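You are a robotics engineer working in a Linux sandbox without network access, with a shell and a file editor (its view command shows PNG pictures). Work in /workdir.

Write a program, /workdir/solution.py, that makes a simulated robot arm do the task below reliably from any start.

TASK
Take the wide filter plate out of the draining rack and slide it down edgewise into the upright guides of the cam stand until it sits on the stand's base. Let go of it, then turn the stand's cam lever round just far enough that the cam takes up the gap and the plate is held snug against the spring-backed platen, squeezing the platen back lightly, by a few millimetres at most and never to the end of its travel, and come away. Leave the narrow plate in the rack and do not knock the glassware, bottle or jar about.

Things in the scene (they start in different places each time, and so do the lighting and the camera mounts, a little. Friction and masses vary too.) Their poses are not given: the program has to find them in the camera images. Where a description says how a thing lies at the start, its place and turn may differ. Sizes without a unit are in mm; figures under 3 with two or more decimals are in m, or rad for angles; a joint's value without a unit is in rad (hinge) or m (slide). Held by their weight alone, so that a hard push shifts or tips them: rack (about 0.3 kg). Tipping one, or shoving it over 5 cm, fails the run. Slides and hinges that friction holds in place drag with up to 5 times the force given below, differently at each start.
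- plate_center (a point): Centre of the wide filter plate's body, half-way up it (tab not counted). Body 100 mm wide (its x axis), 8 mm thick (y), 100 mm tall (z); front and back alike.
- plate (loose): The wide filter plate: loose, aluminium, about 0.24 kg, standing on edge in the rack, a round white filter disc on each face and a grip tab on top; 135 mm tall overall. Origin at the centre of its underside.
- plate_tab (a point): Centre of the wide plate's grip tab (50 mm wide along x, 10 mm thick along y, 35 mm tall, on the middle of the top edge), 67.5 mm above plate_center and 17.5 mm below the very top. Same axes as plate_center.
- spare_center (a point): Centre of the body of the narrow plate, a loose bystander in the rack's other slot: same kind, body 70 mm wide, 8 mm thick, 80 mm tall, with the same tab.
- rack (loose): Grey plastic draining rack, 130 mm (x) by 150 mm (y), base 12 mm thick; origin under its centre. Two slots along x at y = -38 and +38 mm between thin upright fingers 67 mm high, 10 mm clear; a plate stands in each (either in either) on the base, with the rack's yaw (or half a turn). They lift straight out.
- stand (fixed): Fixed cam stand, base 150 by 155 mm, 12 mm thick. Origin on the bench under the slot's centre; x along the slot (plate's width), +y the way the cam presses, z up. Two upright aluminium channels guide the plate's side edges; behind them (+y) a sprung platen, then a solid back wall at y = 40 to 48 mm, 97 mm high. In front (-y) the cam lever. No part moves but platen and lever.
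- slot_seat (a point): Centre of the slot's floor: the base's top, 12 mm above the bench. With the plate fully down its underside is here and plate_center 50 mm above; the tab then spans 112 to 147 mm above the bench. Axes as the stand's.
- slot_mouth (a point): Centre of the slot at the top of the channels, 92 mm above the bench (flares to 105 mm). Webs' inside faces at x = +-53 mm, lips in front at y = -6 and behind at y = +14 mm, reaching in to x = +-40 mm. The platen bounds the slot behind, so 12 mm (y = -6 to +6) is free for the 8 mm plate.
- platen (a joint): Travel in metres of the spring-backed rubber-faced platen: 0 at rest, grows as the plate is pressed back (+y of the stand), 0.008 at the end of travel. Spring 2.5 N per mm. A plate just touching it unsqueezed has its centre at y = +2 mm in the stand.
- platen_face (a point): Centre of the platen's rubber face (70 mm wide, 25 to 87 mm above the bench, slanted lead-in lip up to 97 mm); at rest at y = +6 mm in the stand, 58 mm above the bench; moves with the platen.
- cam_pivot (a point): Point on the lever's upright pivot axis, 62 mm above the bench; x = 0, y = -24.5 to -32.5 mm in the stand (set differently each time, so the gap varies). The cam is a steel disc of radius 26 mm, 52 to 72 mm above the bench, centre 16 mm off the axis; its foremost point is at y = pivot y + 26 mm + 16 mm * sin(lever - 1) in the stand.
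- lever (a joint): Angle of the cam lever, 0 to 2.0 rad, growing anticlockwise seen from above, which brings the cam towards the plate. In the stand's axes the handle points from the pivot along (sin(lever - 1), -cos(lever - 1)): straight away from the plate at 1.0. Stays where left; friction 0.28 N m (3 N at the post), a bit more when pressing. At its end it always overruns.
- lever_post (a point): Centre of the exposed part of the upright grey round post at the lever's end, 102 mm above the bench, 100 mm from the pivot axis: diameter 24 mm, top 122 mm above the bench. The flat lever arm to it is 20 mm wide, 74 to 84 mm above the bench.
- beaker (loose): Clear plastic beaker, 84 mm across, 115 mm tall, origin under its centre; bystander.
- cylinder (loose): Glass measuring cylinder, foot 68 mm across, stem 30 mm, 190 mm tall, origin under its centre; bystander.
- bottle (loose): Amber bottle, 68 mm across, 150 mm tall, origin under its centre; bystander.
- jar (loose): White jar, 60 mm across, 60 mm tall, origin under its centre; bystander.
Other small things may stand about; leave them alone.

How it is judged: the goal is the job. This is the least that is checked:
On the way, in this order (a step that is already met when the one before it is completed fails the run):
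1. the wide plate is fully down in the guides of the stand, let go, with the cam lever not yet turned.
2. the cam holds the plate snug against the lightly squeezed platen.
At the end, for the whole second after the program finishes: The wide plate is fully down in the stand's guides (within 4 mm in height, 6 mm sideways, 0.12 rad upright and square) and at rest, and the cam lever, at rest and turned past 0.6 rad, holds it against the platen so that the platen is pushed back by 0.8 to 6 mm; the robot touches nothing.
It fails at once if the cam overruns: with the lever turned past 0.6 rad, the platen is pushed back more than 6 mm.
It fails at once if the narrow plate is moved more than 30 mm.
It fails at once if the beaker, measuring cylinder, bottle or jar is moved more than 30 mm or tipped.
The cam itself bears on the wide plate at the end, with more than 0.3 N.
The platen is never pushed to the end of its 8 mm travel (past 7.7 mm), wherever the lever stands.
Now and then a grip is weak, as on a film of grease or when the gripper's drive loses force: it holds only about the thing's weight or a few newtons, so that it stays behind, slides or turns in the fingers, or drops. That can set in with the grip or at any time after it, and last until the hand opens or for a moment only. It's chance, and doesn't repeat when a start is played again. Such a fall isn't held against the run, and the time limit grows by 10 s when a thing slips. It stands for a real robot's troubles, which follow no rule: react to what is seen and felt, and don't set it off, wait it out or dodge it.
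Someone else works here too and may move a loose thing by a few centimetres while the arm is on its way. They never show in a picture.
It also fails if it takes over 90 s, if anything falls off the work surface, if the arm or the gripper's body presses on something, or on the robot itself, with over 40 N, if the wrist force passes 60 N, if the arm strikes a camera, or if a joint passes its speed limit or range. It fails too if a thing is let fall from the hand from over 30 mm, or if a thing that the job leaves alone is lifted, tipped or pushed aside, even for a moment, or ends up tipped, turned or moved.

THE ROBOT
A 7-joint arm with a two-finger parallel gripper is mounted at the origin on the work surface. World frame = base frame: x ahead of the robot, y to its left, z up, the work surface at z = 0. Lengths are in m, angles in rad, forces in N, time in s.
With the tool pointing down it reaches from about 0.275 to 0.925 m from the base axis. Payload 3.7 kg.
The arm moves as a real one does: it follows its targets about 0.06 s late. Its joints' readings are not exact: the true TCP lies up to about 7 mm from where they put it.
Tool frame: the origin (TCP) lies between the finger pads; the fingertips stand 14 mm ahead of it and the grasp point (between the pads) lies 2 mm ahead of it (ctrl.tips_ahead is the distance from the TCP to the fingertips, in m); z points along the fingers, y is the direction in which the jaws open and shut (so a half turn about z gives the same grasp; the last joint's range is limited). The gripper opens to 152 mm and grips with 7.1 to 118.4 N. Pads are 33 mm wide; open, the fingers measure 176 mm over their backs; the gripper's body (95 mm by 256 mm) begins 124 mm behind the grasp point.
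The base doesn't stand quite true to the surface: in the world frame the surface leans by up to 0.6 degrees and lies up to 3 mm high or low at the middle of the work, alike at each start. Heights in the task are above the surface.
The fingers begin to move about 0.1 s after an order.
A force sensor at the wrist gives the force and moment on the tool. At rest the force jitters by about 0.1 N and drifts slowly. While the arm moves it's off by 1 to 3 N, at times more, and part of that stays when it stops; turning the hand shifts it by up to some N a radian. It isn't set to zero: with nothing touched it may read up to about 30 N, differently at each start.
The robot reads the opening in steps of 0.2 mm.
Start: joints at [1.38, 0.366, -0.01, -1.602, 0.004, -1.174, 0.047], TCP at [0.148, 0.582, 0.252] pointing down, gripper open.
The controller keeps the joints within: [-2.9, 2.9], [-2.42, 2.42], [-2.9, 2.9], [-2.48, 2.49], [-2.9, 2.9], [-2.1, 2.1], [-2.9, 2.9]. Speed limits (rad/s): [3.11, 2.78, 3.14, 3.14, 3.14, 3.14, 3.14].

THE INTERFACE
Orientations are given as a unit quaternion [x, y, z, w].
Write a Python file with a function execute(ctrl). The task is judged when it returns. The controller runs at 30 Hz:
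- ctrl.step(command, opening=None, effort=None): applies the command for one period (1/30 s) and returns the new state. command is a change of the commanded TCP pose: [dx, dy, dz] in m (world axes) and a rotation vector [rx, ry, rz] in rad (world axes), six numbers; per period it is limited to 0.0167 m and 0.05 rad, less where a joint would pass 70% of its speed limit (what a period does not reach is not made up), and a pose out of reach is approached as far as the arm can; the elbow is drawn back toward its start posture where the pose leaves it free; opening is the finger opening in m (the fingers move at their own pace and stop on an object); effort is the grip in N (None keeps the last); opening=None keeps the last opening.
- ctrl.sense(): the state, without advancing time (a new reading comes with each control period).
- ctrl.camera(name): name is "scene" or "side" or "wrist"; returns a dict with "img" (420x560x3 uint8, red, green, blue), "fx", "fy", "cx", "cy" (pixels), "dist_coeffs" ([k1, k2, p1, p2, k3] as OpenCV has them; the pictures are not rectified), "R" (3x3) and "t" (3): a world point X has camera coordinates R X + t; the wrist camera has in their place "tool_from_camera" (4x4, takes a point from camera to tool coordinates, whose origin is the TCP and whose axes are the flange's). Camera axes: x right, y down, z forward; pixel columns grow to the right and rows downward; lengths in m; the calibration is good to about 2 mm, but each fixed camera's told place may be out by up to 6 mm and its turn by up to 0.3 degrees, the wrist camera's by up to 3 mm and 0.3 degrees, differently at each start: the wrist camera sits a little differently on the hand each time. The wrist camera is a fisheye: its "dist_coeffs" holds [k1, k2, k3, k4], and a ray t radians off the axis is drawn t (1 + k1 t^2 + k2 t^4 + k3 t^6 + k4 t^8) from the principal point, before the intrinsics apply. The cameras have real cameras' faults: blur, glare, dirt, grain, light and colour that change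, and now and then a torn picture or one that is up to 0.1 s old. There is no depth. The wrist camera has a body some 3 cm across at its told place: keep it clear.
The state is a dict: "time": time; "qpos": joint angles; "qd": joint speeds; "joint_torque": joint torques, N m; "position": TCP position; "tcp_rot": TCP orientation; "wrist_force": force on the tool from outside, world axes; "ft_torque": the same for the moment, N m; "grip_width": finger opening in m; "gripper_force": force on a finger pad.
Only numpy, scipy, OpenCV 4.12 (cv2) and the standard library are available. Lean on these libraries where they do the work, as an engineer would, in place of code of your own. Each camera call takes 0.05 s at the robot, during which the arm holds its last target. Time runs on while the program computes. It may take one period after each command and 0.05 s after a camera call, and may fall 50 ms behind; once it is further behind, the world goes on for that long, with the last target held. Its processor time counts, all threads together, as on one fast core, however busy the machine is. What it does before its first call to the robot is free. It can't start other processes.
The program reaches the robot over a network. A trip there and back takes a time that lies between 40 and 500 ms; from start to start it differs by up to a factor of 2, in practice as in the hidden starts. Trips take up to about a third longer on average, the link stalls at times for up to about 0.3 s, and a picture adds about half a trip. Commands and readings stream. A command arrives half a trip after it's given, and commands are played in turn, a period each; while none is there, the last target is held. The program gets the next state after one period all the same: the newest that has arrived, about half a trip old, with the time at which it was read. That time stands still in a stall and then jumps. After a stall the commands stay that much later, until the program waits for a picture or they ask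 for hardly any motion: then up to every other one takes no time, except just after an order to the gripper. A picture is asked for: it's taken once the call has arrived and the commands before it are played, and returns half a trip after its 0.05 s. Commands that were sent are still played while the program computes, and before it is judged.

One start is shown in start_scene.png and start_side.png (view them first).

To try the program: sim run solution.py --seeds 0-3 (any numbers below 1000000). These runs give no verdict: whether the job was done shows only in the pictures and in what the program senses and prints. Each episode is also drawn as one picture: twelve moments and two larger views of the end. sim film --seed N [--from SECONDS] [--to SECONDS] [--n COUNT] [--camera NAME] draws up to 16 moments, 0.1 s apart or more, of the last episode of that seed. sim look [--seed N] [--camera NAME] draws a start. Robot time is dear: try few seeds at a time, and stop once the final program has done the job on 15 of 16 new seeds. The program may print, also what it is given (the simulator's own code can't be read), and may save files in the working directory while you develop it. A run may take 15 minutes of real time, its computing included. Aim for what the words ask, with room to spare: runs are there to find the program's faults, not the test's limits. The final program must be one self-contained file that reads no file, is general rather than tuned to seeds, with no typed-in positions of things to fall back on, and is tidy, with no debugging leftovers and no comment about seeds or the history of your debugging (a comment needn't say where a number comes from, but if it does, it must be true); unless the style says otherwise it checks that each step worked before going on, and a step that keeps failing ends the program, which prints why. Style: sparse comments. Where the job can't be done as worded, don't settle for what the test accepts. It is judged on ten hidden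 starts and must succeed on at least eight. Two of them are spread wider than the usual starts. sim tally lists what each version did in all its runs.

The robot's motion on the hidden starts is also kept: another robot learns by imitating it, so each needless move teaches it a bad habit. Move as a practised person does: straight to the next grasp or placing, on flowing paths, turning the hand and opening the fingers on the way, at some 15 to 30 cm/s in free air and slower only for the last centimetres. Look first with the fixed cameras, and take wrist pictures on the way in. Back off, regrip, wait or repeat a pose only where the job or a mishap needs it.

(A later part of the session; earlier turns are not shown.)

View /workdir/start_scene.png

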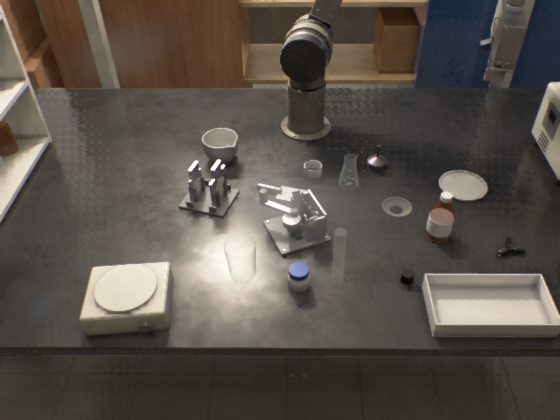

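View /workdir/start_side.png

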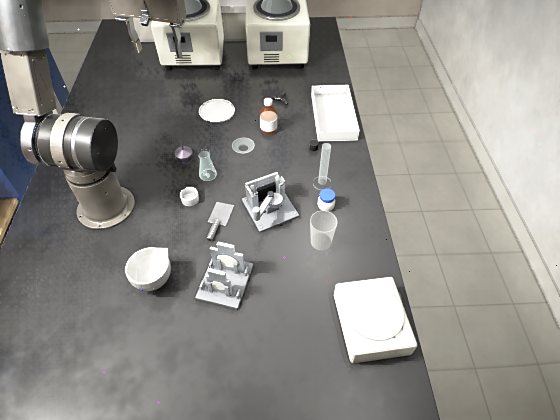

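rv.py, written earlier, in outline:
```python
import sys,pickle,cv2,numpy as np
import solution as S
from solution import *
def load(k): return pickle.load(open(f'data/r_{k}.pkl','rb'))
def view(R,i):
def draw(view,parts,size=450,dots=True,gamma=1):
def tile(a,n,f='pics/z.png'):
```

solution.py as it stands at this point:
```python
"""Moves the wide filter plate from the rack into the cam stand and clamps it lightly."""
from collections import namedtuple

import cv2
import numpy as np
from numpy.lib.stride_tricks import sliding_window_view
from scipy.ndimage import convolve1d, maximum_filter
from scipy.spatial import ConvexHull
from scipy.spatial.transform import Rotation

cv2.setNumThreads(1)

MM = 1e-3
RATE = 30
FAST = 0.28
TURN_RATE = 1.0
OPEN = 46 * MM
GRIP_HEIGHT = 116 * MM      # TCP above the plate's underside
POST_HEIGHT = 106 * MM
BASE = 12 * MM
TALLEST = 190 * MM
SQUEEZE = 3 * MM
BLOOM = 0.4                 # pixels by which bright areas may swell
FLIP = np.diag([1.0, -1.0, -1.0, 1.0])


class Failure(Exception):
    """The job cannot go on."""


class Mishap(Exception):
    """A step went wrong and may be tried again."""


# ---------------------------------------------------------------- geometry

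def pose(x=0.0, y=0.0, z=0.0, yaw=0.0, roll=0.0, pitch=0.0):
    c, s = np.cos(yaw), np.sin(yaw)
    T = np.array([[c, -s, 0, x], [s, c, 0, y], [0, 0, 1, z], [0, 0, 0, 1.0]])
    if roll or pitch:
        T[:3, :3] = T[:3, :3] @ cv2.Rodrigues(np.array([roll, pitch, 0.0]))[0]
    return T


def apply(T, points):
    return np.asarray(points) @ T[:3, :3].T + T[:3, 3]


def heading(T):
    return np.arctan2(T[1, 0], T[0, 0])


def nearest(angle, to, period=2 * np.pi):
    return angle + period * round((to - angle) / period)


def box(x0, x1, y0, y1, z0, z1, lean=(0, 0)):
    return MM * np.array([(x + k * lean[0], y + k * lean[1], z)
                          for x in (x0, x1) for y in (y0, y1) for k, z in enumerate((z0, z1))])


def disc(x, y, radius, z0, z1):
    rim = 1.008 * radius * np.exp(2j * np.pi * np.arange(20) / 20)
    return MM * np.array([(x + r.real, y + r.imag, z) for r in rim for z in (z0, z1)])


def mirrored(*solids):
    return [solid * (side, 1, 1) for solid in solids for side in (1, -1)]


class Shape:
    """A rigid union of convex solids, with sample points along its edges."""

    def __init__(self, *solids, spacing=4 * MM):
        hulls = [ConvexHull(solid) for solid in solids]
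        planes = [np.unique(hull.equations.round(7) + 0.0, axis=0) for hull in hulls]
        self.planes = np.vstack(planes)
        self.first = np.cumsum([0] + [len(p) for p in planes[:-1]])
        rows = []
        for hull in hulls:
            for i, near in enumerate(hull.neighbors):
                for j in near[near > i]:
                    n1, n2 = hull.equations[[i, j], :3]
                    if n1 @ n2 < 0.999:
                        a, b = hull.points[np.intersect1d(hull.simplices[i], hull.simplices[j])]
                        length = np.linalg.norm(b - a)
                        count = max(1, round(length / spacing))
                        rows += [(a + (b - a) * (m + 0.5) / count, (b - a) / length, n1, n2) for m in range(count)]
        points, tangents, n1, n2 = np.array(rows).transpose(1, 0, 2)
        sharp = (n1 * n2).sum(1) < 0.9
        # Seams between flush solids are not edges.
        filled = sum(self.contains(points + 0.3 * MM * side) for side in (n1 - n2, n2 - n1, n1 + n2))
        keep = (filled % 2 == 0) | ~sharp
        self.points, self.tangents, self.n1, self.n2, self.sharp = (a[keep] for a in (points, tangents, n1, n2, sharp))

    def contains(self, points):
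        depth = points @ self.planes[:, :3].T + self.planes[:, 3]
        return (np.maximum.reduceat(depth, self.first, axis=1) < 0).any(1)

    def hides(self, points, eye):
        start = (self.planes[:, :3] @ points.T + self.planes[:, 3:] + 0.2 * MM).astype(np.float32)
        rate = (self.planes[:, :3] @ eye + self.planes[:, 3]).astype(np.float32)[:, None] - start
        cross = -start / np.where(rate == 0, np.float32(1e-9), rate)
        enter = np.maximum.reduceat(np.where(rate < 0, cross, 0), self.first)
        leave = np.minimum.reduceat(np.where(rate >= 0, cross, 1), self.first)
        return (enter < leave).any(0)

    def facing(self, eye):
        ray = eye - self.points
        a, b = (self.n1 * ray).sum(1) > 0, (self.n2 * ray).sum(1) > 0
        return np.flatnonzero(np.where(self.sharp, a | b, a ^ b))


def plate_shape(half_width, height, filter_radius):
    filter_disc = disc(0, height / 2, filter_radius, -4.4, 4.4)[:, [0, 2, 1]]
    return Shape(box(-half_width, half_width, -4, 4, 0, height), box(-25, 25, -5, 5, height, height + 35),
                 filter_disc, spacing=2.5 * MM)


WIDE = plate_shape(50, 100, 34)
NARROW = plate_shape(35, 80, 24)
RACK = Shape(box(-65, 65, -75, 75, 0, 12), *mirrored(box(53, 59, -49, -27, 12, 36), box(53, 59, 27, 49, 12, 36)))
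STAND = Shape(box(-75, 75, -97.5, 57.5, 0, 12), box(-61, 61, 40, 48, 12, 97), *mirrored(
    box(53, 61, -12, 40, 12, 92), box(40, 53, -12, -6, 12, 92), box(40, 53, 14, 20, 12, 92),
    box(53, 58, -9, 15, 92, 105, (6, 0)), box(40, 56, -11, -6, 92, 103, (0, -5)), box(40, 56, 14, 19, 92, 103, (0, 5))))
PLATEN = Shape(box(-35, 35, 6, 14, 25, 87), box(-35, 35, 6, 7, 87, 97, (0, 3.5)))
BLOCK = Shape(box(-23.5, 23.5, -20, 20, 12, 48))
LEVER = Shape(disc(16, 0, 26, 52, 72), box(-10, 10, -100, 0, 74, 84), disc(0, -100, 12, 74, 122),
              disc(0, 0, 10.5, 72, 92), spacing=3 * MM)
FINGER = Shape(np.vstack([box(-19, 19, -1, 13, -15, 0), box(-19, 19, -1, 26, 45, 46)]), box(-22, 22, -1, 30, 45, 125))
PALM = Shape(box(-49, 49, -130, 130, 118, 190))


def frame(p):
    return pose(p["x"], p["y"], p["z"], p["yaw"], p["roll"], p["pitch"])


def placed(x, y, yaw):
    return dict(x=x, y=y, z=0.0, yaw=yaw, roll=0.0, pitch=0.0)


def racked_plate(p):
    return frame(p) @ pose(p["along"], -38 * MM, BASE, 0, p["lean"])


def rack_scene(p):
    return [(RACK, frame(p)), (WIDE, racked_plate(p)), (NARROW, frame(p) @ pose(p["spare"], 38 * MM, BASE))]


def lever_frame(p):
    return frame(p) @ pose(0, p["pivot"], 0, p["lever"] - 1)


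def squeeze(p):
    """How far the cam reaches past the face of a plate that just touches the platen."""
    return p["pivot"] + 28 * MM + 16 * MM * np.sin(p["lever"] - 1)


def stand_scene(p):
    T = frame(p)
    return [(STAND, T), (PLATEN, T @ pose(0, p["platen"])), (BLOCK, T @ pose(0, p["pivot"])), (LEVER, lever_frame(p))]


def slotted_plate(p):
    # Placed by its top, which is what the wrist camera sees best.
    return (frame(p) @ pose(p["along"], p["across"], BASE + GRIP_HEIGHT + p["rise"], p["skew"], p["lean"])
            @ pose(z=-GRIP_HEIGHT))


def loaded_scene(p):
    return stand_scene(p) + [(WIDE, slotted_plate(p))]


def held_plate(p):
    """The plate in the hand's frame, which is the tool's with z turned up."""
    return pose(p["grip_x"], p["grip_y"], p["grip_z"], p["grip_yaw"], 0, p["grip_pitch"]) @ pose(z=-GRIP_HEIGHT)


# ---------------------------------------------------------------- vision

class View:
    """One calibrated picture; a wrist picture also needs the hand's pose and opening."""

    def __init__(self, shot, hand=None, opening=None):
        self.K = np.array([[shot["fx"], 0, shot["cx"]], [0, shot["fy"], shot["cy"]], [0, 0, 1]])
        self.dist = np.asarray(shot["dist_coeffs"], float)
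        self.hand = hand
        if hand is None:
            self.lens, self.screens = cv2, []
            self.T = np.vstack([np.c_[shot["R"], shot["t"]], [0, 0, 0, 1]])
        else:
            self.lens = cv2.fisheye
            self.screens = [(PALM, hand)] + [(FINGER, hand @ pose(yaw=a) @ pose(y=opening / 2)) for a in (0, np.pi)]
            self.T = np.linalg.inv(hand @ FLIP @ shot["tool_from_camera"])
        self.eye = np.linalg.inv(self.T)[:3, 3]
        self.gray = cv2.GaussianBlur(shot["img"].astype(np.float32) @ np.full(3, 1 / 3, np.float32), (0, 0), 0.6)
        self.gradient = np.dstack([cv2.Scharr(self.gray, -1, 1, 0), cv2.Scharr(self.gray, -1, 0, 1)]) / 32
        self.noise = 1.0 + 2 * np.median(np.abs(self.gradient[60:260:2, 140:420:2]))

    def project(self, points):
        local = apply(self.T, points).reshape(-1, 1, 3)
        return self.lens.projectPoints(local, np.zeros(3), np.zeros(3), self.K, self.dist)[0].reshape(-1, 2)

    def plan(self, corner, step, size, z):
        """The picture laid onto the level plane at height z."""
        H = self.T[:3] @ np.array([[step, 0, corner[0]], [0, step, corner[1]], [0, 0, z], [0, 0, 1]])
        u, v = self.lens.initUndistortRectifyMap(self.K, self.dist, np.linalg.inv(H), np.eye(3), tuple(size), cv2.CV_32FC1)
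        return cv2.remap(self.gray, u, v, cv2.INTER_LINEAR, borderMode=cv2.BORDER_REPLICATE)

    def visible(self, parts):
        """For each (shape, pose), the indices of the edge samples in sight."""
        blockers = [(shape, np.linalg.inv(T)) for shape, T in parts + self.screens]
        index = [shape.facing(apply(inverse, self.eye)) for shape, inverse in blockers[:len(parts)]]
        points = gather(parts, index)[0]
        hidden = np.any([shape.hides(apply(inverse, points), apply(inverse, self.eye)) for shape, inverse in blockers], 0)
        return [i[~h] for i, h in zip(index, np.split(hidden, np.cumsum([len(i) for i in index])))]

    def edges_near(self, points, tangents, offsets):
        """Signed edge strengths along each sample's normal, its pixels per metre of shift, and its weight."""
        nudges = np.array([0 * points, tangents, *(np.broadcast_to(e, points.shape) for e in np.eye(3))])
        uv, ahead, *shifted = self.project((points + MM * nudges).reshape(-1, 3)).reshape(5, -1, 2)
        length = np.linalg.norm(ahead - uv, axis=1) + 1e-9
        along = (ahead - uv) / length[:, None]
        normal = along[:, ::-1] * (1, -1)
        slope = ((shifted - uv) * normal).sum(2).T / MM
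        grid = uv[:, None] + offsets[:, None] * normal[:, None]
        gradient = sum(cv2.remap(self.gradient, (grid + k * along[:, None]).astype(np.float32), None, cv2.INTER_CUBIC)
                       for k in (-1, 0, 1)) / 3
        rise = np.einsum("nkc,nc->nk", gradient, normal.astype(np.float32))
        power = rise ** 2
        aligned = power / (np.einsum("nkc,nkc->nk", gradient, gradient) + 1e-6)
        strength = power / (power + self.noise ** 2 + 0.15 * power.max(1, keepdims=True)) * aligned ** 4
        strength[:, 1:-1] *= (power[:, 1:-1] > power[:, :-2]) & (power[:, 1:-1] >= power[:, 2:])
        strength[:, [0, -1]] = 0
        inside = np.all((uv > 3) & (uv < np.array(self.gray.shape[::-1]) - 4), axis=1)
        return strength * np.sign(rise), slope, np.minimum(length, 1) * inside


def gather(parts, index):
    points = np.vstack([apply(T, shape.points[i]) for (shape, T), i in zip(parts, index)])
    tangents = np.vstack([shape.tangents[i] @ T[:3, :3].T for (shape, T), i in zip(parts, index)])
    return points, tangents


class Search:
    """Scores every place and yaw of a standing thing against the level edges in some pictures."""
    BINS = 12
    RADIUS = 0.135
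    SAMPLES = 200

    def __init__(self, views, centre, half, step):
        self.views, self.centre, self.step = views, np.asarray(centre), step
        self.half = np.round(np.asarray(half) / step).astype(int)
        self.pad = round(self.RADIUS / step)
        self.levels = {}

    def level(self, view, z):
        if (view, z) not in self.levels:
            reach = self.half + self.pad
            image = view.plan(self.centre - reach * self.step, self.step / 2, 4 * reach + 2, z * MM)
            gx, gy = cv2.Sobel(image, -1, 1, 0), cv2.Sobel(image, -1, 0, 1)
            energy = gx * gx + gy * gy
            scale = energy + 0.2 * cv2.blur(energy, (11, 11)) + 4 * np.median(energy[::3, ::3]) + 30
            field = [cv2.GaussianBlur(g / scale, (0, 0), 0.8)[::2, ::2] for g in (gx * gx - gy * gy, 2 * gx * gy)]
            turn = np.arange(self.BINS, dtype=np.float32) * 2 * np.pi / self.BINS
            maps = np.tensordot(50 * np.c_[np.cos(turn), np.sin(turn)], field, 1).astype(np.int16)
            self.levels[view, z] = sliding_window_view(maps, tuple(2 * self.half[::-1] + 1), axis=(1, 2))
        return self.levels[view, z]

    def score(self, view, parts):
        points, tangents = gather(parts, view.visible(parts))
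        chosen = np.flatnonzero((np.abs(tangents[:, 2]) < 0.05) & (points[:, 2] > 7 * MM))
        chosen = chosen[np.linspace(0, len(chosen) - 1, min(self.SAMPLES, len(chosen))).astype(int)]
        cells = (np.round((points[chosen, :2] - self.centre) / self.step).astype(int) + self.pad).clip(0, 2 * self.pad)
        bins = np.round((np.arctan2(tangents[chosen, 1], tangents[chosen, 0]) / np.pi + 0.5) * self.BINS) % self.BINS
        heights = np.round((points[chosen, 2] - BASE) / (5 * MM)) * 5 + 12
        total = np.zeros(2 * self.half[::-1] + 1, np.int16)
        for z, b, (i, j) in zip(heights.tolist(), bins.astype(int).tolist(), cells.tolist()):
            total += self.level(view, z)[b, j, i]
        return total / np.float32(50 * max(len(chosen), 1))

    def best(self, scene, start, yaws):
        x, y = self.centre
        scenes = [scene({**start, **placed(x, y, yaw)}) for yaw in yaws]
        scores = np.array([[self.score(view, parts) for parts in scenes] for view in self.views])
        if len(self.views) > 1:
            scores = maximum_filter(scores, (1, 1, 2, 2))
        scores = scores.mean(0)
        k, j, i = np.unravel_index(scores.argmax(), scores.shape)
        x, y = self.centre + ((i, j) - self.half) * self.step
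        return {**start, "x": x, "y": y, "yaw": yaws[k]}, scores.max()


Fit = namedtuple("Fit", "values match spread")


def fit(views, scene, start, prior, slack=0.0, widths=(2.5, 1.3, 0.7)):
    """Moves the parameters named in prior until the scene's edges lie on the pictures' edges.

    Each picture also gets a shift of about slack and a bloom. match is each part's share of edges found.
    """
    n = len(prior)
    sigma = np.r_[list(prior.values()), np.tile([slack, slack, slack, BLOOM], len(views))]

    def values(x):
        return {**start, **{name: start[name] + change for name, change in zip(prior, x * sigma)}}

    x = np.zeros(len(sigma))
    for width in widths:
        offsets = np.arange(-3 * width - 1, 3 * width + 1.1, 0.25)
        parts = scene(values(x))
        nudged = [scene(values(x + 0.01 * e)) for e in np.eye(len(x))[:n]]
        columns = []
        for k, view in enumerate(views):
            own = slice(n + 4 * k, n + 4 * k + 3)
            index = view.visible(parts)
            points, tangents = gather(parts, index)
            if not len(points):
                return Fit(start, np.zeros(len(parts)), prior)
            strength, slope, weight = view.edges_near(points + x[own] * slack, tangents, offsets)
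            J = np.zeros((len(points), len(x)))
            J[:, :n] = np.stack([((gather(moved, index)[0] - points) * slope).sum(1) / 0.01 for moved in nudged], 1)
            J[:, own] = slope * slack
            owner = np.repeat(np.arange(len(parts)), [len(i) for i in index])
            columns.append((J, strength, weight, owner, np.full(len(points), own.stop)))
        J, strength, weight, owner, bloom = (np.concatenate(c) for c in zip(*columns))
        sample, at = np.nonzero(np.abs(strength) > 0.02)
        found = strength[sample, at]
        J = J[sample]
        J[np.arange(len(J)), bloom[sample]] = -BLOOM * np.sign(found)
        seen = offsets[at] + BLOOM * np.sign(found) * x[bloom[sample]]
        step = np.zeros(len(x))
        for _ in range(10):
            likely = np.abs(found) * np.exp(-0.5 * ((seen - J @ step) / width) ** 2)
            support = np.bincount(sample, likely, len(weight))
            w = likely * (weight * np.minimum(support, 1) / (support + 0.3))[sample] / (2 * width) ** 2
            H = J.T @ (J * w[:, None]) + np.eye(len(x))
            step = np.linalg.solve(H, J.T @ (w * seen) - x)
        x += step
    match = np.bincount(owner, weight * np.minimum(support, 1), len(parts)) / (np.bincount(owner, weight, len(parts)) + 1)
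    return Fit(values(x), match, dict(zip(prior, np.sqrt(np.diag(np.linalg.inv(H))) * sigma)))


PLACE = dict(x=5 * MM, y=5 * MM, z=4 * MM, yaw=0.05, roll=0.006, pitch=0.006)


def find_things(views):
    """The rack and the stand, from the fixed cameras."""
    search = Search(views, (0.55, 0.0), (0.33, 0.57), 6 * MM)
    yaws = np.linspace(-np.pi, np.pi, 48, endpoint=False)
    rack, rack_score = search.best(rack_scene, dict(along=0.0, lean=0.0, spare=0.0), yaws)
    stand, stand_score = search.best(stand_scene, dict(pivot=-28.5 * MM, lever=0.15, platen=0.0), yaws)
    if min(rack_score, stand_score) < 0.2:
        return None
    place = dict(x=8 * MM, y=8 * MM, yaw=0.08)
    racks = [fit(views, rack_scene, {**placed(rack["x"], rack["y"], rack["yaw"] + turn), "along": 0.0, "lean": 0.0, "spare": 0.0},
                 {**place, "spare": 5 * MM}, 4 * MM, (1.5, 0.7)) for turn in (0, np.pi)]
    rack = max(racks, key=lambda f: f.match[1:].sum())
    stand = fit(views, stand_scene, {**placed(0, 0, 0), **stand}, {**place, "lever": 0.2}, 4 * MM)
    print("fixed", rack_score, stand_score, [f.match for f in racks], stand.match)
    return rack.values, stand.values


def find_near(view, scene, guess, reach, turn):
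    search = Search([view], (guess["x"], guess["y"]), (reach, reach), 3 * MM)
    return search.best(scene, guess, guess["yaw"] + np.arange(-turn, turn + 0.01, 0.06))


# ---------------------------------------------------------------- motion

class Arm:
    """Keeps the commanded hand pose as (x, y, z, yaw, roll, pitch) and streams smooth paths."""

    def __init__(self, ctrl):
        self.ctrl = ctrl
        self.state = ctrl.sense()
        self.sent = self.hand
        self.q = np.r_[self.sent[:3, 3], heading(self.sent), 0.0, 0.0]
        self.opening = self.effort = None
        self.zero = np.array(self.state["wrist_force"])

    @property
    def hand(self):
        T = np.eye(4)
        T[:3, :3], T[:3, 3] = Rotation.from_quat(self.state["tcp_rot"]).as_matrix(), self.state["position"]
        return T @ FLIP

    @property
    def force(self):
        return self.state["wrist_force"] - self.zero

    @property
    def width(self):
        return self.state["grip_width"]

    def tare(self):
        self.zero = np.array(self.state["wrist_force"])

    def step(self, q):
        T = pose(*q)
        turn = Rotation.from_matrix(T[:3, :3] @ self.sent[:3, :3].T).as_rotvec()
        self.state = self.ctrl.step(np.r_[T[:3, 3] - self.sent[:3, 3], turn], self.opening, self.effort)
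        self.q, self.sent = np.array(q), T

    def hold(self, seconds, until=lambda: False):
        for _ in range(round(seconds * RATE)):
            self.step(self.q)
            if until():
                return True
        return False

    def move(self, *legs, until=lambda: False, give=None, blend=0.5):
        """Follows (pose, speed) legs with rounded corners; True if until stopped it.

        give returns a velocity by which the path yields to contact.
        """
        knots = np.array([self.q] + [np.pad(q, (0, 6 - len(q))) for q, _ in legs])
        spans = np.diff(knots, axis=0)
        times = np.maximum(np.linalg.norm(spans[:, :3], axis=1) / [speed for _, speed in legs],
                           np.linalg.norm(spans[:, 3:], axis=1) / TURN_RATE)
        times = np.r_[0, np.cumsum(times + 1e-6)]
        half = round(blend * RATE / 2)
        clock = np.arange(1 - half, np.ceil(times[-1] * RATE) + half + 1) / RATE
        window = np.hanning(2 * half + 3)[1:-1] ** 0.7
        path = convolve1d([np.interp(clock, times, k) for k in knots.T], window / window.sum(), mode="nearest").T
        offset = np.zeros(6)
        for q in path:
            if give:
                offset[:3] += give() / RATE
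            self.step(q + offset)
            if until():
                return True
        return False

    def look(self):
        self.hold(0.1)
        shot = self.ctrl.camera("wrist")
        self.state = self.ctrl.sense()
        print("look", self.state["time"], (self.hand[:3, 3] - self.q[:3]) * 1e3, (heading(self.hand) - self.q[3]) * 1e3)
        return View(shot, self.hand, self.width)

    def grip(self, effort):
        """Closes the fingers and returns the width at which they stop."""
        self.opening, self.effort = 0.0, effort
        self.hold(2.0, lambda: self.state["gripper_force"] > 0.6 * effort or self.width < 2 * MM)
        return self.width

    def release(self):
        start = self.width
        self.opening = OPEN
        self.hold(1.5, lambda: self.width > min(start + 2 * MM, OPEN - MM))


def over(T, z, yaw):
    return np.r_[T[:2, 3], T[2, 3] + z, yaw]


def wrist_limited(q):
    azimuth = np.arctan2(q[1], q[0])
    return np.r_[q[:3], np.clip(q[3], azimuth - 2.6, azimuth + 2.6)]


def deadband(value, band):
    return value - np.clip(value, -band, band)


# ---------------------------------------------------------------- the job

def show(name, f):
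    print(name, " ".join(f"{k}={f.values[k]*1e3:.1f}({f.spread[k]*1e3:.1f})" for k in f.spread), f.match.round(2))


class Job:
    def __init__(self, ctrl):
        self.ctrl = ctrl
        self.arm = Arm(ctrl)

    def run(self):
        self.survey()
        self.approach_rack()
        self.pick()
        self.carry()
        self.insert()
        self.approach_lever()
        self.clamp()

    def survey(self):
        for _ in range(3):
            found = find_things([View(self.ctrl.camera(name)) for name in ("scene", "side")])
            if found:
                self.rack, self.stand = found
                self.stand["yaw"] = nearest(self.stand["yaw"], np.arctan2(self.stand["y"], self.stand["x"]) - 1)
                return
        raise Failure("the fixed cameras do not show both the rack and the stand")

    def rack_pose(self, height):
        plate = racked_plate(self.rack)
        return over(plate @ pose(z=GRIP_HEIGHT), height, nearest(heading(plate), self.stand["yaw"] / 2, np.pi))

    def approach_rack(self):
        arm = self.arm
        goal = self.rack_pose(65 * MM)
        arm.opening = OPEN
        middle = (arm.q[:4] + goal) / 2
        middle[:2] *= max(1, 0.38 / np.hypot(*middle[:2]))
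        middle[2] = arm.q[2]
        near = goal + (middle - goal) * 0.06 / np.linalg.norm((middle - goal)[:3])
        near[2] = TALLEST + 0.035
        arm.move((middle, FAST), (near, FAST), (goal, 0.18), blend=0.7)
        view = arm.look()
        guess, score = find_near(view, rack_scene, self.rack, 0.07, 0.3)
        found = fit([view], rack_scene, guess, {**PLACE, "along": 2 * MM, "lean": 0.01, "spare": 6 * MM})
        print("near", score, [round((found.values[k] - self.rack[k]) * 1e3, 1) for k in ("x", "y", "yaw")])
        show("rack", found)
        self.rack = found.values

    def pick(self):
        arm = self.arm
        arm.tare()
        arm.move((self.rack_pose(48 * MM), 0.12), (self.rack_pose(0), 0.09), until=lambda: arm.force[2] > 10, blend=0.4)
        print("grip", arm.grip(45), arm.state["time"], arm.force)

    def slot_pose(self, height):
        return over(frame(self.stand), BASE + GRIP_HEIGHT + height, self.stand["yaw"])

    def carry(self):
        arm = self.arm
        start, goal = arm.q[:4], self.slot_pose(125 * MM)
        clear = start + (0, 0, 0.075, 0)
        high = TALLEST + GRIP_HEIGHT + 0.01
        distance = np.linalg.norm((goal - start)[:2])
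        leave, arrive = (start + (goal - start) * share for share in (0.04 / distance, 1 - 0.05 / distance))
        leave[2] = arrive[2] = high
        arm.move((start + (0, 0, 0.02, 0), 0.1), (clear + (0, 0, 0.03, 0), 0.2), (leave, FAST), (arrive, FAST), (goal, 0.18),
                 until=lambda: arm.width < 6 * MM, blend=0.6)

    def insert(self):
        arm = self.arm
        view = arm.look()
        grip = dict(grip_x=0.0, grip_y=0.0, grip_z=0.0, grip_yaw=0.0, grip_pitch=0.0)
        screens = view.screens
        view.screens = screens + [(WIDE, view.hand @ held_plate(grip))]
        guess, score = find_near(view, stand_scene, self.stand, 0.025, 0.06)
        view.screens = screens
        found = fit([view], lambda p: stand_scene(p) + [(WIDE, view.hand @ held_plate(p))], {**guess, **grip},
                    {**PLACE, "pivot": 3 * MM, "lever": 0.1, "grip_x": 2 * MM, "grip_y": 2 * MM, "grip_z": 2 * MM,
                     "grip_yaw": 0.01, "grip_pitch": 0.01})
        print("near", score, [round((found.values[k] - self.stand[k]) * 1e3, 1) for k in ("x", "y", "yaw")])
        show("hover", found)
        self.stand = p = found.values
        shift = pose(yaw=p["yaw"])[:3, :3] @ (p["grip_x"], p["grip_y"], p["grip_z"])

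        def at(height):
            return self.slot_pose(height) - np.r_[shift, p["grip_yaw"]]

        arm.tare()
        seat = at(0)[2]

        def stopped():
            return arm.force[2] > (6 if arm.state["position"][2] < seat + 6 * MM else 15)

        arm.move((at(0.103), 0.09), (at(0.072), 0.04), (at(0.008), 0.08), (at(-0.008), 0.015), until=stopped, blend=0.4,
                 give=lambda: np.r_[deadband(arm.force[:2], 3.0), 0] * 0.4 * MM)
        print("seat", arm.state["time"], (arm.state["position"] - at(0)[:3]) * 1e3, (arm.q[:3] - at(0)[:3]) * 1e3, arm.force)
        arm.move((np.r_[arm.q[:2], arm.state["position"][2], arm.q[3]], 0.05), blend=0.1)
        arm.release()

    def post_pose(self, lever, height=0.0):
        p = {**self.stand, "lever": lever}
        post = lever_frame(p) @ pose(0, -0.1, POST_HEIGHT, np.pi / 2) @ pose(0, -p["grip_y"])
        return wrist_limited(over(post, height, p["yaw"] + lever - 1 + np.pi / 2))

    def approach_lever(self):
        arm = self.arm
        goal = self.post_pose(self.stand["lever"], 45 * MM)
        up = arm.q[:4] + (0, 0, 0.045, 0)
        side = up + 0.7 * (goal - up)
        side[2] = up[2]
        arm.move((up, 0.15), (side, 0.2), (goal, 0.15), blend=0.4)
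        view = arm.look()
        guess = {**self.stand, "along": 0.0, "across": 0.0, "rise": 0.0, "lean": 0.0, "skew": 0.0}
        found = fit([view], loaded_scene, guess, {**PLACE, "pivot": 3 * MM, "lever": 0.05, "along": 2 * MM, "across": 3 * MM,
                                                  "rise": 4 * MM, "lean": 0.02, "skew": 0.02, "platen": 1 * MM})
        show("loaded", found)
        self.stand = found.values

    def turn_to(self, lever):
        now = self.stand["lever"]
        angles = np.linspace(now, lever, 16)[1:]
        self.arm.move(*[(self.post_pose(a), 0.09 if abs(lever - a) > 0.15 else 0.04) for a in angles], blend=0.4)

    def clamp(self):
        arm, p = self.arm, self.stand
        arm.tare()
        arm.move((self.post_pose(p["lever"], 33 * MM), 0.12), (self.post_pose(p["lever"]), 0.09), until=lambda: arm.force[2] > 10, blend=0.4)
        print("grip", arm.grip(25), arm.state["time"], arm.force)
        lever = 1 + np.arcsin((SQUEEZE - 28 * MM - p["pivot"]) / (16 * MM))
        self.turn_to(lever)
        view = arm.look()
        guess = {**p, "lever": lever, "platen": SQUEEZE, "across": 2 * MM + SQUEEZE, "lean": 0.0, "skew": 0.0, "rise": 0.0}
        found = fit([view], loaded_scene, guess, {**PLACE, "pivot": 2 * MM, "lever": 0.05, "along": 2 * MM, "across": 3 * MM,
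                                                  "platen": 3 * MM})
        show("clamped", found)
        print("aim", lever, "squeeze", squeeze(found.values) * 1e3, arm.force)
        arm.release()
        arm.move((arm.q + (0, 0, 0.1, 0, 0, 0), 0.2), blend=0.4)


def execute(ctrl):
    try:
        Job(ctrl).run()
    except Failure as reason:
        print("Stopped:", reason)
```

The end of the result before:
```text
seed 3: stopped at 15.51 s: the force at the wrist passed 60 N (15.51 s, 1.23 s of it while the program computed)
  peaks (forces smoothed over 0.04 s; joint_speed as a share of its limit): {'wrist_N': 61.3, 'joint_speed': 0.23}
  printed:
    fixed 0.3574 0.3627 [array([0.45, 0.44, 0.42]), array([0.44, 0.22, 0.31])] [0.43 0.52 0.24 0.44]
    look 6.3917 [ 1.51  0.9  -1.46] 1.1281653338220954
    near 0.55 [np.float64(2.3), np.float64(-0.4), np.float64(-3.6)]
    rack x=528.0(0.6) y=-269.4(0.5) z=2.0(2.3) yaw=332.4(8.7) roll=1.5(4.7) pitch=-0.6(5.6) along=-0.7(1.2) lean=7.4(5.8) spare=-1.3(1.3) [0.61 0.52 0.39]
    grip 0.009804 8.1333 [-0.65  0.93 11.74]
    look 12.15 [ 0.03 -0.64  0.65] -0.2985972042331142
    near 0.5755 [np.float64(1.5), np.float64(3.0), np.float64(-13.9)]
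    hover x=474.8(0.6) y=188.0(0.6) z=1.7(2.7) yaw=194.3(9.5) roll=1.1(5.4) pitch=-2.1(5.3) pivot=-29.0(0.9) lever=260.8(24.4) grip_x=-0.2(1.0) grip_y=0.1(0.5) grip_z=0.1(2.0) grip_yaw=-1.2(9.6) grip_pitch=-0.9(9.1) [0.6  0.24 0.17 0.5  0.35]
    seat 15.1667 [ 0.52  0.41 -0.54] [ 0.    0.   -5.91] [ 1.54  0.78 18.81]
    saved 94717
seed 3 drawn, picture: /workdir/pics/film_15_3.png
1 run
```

```bash
cd /workdir; python3 rv.py 94717; python3 -c "
from rv import *
R=load('94717')
for q,o,z,s in R['steps']:
  if 7.5<s['time']<8.8 or s['time']>14.6: print(round(s['time'],2),round(q[2]*1e3,1),round(s['position'][2]*1e3,1),s['wrist_force']-z,round(s['grip_width']*1e3,1),round(s['gripper_force'],1))"
```

View /workdir/pics/z.png

View /workdir/pics/z2.png

```text
7.53 129.9 139.0 [ 0.3  0.2 -1.7] 45.9 0.0
7.55 129.9 138.1 [ 0.1  0.3 -0.2] 45.9 0.0
7.58 129.9 136.9 [ 0.2 -0.4  0.2] 45.9 0.0
7.62 129.9 135.6 [ 0.2 -0.4  0.1] 45.9 0.0
7.65 129.9 134.1 [-0.1 -0.6  0. ] 45.9 0.0
7.7 129.9 132.2 [-0.  -0.5 -0.5] 45.9 0.0
7.73 129.9 131.2 [ 0.1 -0.4 -0.5] 45.9 0.0
7.77 129.9 130.6 [-0.1 -0.2 -0.2] 45.9 0.0
7.8 129.9 130.2 [-0.2 -0.7 -0.2] 45.9 0.0
7.83 129.9 129.9 [-0.1 -0.4  0.1] 45.9 0.0
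7.86 129.9 129.5 [-0.1 -0.4  0. ] 45.9 0.0
7.9 129.9 129.1 [-0.2 -0.3  0.5] 45.9 0.0
7.93 129.9 128.8 [-0.  -0.2  0.3] 43.3 0.0
7.94 129.9 128.7 [-0.1 -0.2  0.2] 42.3 0.0
7.97 129.9 128.3 [-0.   0.  -0.3] 36.8 0.0
8.0 129.9 128.1 [-0.1 -0.2  0. ] 32.0 0.0
8.03 129.9 127.8 [-0.1 -0.1  0.3] 26.8 0.0
8.06 129.9 127.5 [ 0.3 -0.3  0. ] 19.6 0.0
8.13 129.9 127.0 [-0.6  0.9 11.7] 9.8 45.0
8.18 129.9 127.0 [ 0.6 -0.7 -0.3] 9.8 45.0
8.2 130.0 127.0 [ 0.2 -0.2  0.2] 9.8 45.0
8.23 130.2 127.1 [ 0.2 -0.7 -2.5] 9.8 45.0
8.27 130.5 127.1 [ 0.  -0.1 -2.8] 9.8 45.0
8.31 131.0 127.4 [-0.2 -0.1 -2.9] 9.8 45.0
8.34 131.7 127.7 [-0.1 -0.4 -2.8] 9.8 45.0
8.38 132.7 128.2 [-0.  -0.3 -2.6] 9.8 45.0
8.4 134.0 128.5 [-0.1 -0.7 -2.6] 9.8 45.0
8.43 135.7 128.9 [ 0.2 -0.5 -2.5] 9.8 45.0
8.47 137.8 129.4 [ 0.1 -0.3 -2.6] 9.8 45.0
8.51 140.4 129.7 [ 0.2 -0.3 -2.9] 9.8 45.0
8.54 143.5 130.1 [ 0.  -0.2 -3.1] 9.8 45.0
8.57 147.1 130.5 [ 0.2 -0.1 -3.2] 9.8 45.0
8.6 151.2 130.8 [ 0.   0.1 -3.1] 9.8 45.0
8.62 155.7 131.1 [ 0.1 -0.  -3.2] 9.8 45.0
8.65 160.7 131.7 [-0.8  1.5 -3.3] 9.8 45.0
8.69 166.0 132.8 [-0.   0.9 -3.2] 9.8 45.0
8.72 171.7 133.8 [ 1.6 -0.2 -3.7] 9.8 45.0
8.75 177.7 134.8 [ 0.9 -0.4 -3.7] 9.8 45.0
8.78 183.9 136.3 [ 0.2 -0.3 -3.6] 9.8 45.0
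14.63 131.7 136.1 [-0.1 -0.2 -0.3] 9.8 45.0
14.67 131.2 135.6 [ 0.1 -0.2 -0.3] 9.8 45.0
14.68 130.7 135.4 [-0.2 -0.1 -0.2] 9.8 45.0
14.72 130.2 135.0 [-0.3  0.1  0.1] 9.8 45.0
14.77 129.7 134.5 [-0.3 -0.   0. ] 9.8 45.0
14.8 129.2 134.1 [ 0.  -0.3  0.1] 9.8 45.0
14.83 128.7 133.7 [-0.3 -0.4  0.3] 9.8 45.0
14.87 128.2 133.2 [-0.2 -0.3  0.2] 9.8 45.0
14.87 127.7 133.2 [-0.2 -0.3  0.2] 9.8 45.0
14.89 127.2 132.9 [-0.1 -0.1  0.4] 9.8 45.0
14.93 126.7 132.4 [-0.2 -0.3  0.1] 9.8 45.0
14.93 126.2 132.2 [-0.3 -0.3  0.2] 9.8 45.0
14.93 125.7 132.2 [-0.3 -0.3  0.2] 9.8 45.0
14.93 125.2 132.2 [-0.3 -0.3  0.2] 9.8 45.0
14.93 124.7 132.2 [-0.3 -0.3  0.2] 9.8 45.0
14.93 124.2 132.2 [-0.3 -0.3  0.2] 9.8 45.0
15.17 123.8 129.1 [ 1.5  0.8 18.8] 9.8 45.0
15.2 123.9 129.1 [ 1.   0.6 17.9] 9.8 45.0
15.22 124.5 129.1 [ 0.9  0.8 18.1] 9.8 45.0
15.26 125.6 129.1 [ 1.   0.8 18. ] 9.8 45.0
15.28 126.9 129.1 [ 0.9  0.8 18. ] 9.8 45.0
15.29 128.1 129.1 [ 1.   0.7 18.2] 9.8 45.0
15.32 128.8 129.1 [-0.   0.7 17.7] 9.8 45.0
15.39 129.1 129.0 [-2.6  0.6 36.6] 9.8 45.0
```

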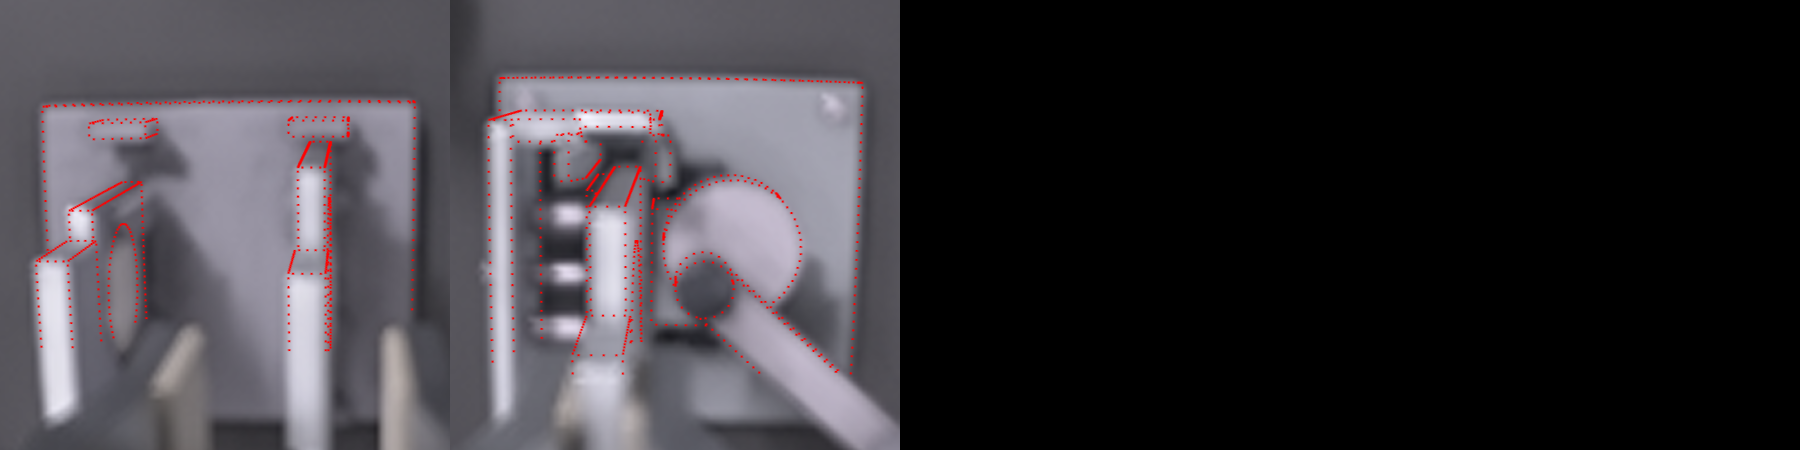

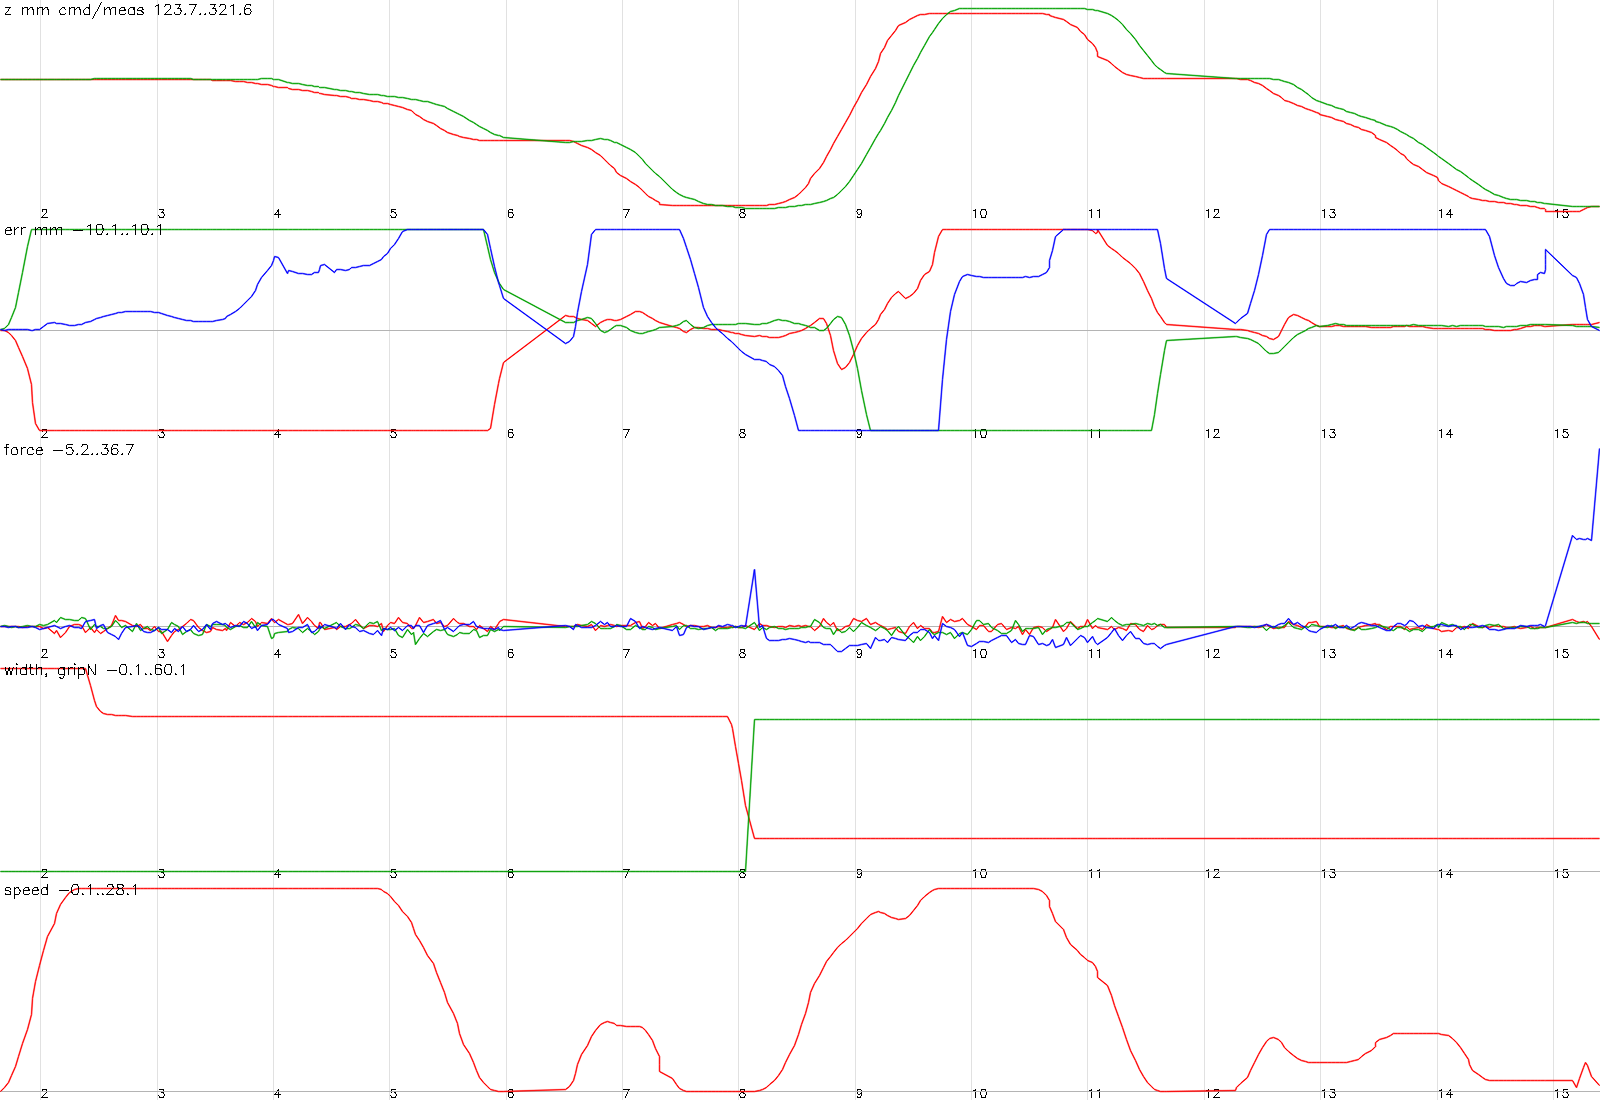

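```bash
cd /workdir; python3 - <<'E'
s=open('solution.py').read()
s=s.replace("arm.grip(45)","arm.grip(35)").replace("arm.grip(25)","arm.grip(15)")
s=s.replace("""        arm.tare()
        seat =""","""        arm.tare()
        arm.effort = 12
        seat =""").replace("(at(0.008), 0.08), (at(-0.008), 0.015)","(at(0.007), 0.08), (at(-0.006), 0.013)").replace("(6 if arm.state","(4 if arm.state")
open('solution.py','w').write(s)
E
cat solution.py tail.py > dev.py; sim run dev.py --seeds 3,0; python3 rv.py 94717
```

View /workdir/pics/z2.png

```text
seed 3: ran (24.32 s, 0.97 s of it while the program computed)
  peaks (forces smoothed over 0.04 s; joint_speed as a share of its limit): {'wrist_N': 29.95, 'joint_speed': 0.39}
  printed:
    fixed 0.3574 0.3627 [array([0.45, 0.44, 0.42]), array([0.44, 0.22, 0.31])] [0.43 0.52 0.24 0.44]
    look 6.1333 [ 1.52  0.88 -1.47] 1.0935561589502374
    near 0.5508 [np.float64(2.3), np.float64(-0.4), np.float64(-3.0)]
    rack x=528.0(0.6) y=-269.4(0.5) z=2.0(2.3) yaw=333.0(8.7) roll=1.4(4.7) pitch=-0.5(5.5) along=-0.7(1.2) lean=7.6(5.8) spare=-1.3(1.3) [0.61 0.51 0.39]
    grip 0.009804 7.875 [ 0.37 -1.07 -1.3 ]
    look 11.8417 [ 0.02 -0.66  0.69] -0.3307399516287446
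    near 0.574 [np.float64(1.5), np.float64(3.0), np.float64(-14.0)]
    hover x=474.7(0.6) y=188.0(0.6) z=1.7(2.7) yaw=194.2(9.5) roll=1.1(5.4) pitch=-2.3(5.3) pivot=-29.0(0.9) lever=260.8(24.4) grip_x=-0.2(1.0) grip_y=0.1(0.5) grip_z=0.1(2.0) grip_yaw=-1.1(9.7) grip_pitch=-1.1(9.1) [0.6  0.23 0.19 0.5  0.33]
    seat 14.9 [ 0.57  0.48 -0.83] [-0.   -0.   -5.38] [ 1.13 -0.07 10.38]
    look 17.875 [1.57 3.77 3.56] 3.3674195041166755
    loaded x=475.7(0.4) y=187.0(0.5) z=4.3(1.2) yaw=193.6(5.7) roll=1.6(4.8) pitch=-2.0(4.8) pivot=-29.7(0.6) lever=282.4(10.2) along=0.4(0.9) across=-2.0(0.8) rise=1.4(3.3) lean=0.8(8.1) skew=-0.5(10.4) platen=-0.0(1.0) [0.5  0.04 0.44 0.55 0.37]
    grip 0.023736 19.225 [-1.01 -2.47 -0.04]
    look 21.5083 [-5.09 -1.77 -0.77] -0.2122137870341767
    clamped x=475.9(0.4) y=190.0(0.4) z=5.4(0.9) yaw=192.2(4.0) roll=3.7(3.7) pitch=-3.4(4.2) pivot=-29.7(0.6) lever=1250.0(9.0) along=-1.0(0.7) across=4.4(0.4) platen=2.7(1.1) [0.51 0.35 0.33 0.5  0.44]
    aim 1.2978398871870263 squeeze 2.279285588532078 [-11.25  -4.73  24.09]
    saved 94717
seed 0: ran (22.49 s, 1.13 s of it while the program computed)
  peaks (forces smoothed over 0.04 s; joint_speed as a share of its limit): {'wrist_N': 29.15, 'joint_speed': 0.35}
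  printed:
    fixed 0.28455 0.34575 [array([0.39, 0.37, 0.35]), array([0.39, 0.15, 0.22])] [0.44 0.45 0.19 0.42]
    look 5.675 [ 1.22  1.35 -1.4 ] 0.10097532761704775
    near 0.3702 [np.float64(9.6), np.float64(-7.3), np.float64(-2.3)]
    rack x=501.6(0.5) y=-168.0(0.5) z=-1.6(2.7) yaw=2661.6(8.1) roll=-3.9(5.1) pitch=-0.2(5.8) along=-0.2(1.7) lean=-8.9(6.3) spare=1.3(1.4) [0.51 0.55 0.12]
    grip 0.009804 7.4 [ 5.87 12.75 -4.94]
    look 10.3333 [0.57 1.05 0.93] 0.500566960881299
    near 0.4011 [np.float64(7.9), np.float64(-2.2), np.float64(0.6)]
    hover x=669.3(0.7) y=45.1(0.7) z=1.8(2.9) yaw=-143.1(12.2) roll=-1.6(5.6) pitch=0.7(5.6) pivot=-26.5(1.0) lever=14.8(52.2) grip_x=-0.1(1.5) grip_y=-1.6(0.6) grip_z=-0.0(2.0) grip_yaw=0.0(9.7) grip_pitch=0.7(9.5) [0.42 0.04 0.24 0.37 0.26]
    seat 13.6417 [ 0.23 -0.12 -4.19] [ 0.  0. -6.] [-0.6  -2.48  0.32]
    look 16.0167 [1.71 3.04 2.86] 2.4916192991250585
    loaded x=670.9(0.5) y=40.0(0.5) z=5.2(1.6) yaw=-146.0(7.3) roll=-2.7(5.2) pitch=2.1(5.0) pivot=-26.7(0.6) lever=25.3(13.5) along=-0.8(1.3) across=0.6(0.9) rise=0.2(3.6) lean=-7.5(8.8) skew=-1.8(15.4) platen=-0.0(1.0) [0.32 0.04 0.54 0.35 0.2 ]
    grip 0.023736 17.3917 [ 2.61 -1.44 -4.24]
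    look 19.7667 [-4.6   1.86 -0.34] 1.3538515271735996
    clamped x=673.3(0.4) y=42.6(0.4) z=5.2(1.1) yaw=-146.3(5.3) roll=-2.4(4.2) pitch=1.9(4.4) pivot=-26.9(0.6) lever=1040.5(9.9) along=-1.1(0.7) across=4.9(0.5) platen=2.2(1.2) [0.35 0.38 0.18 0.45 0.25]
    aim 1.1040747691494648 squeeze 1.747223166227334 [-15.19   6.78  23.48]
    saved 36740
seed 0 drawn, picture: /workdir/pics/film_17_0.png
seed 3 drawn, picture: /workdir/pics/film_17_3.png
2 run
```

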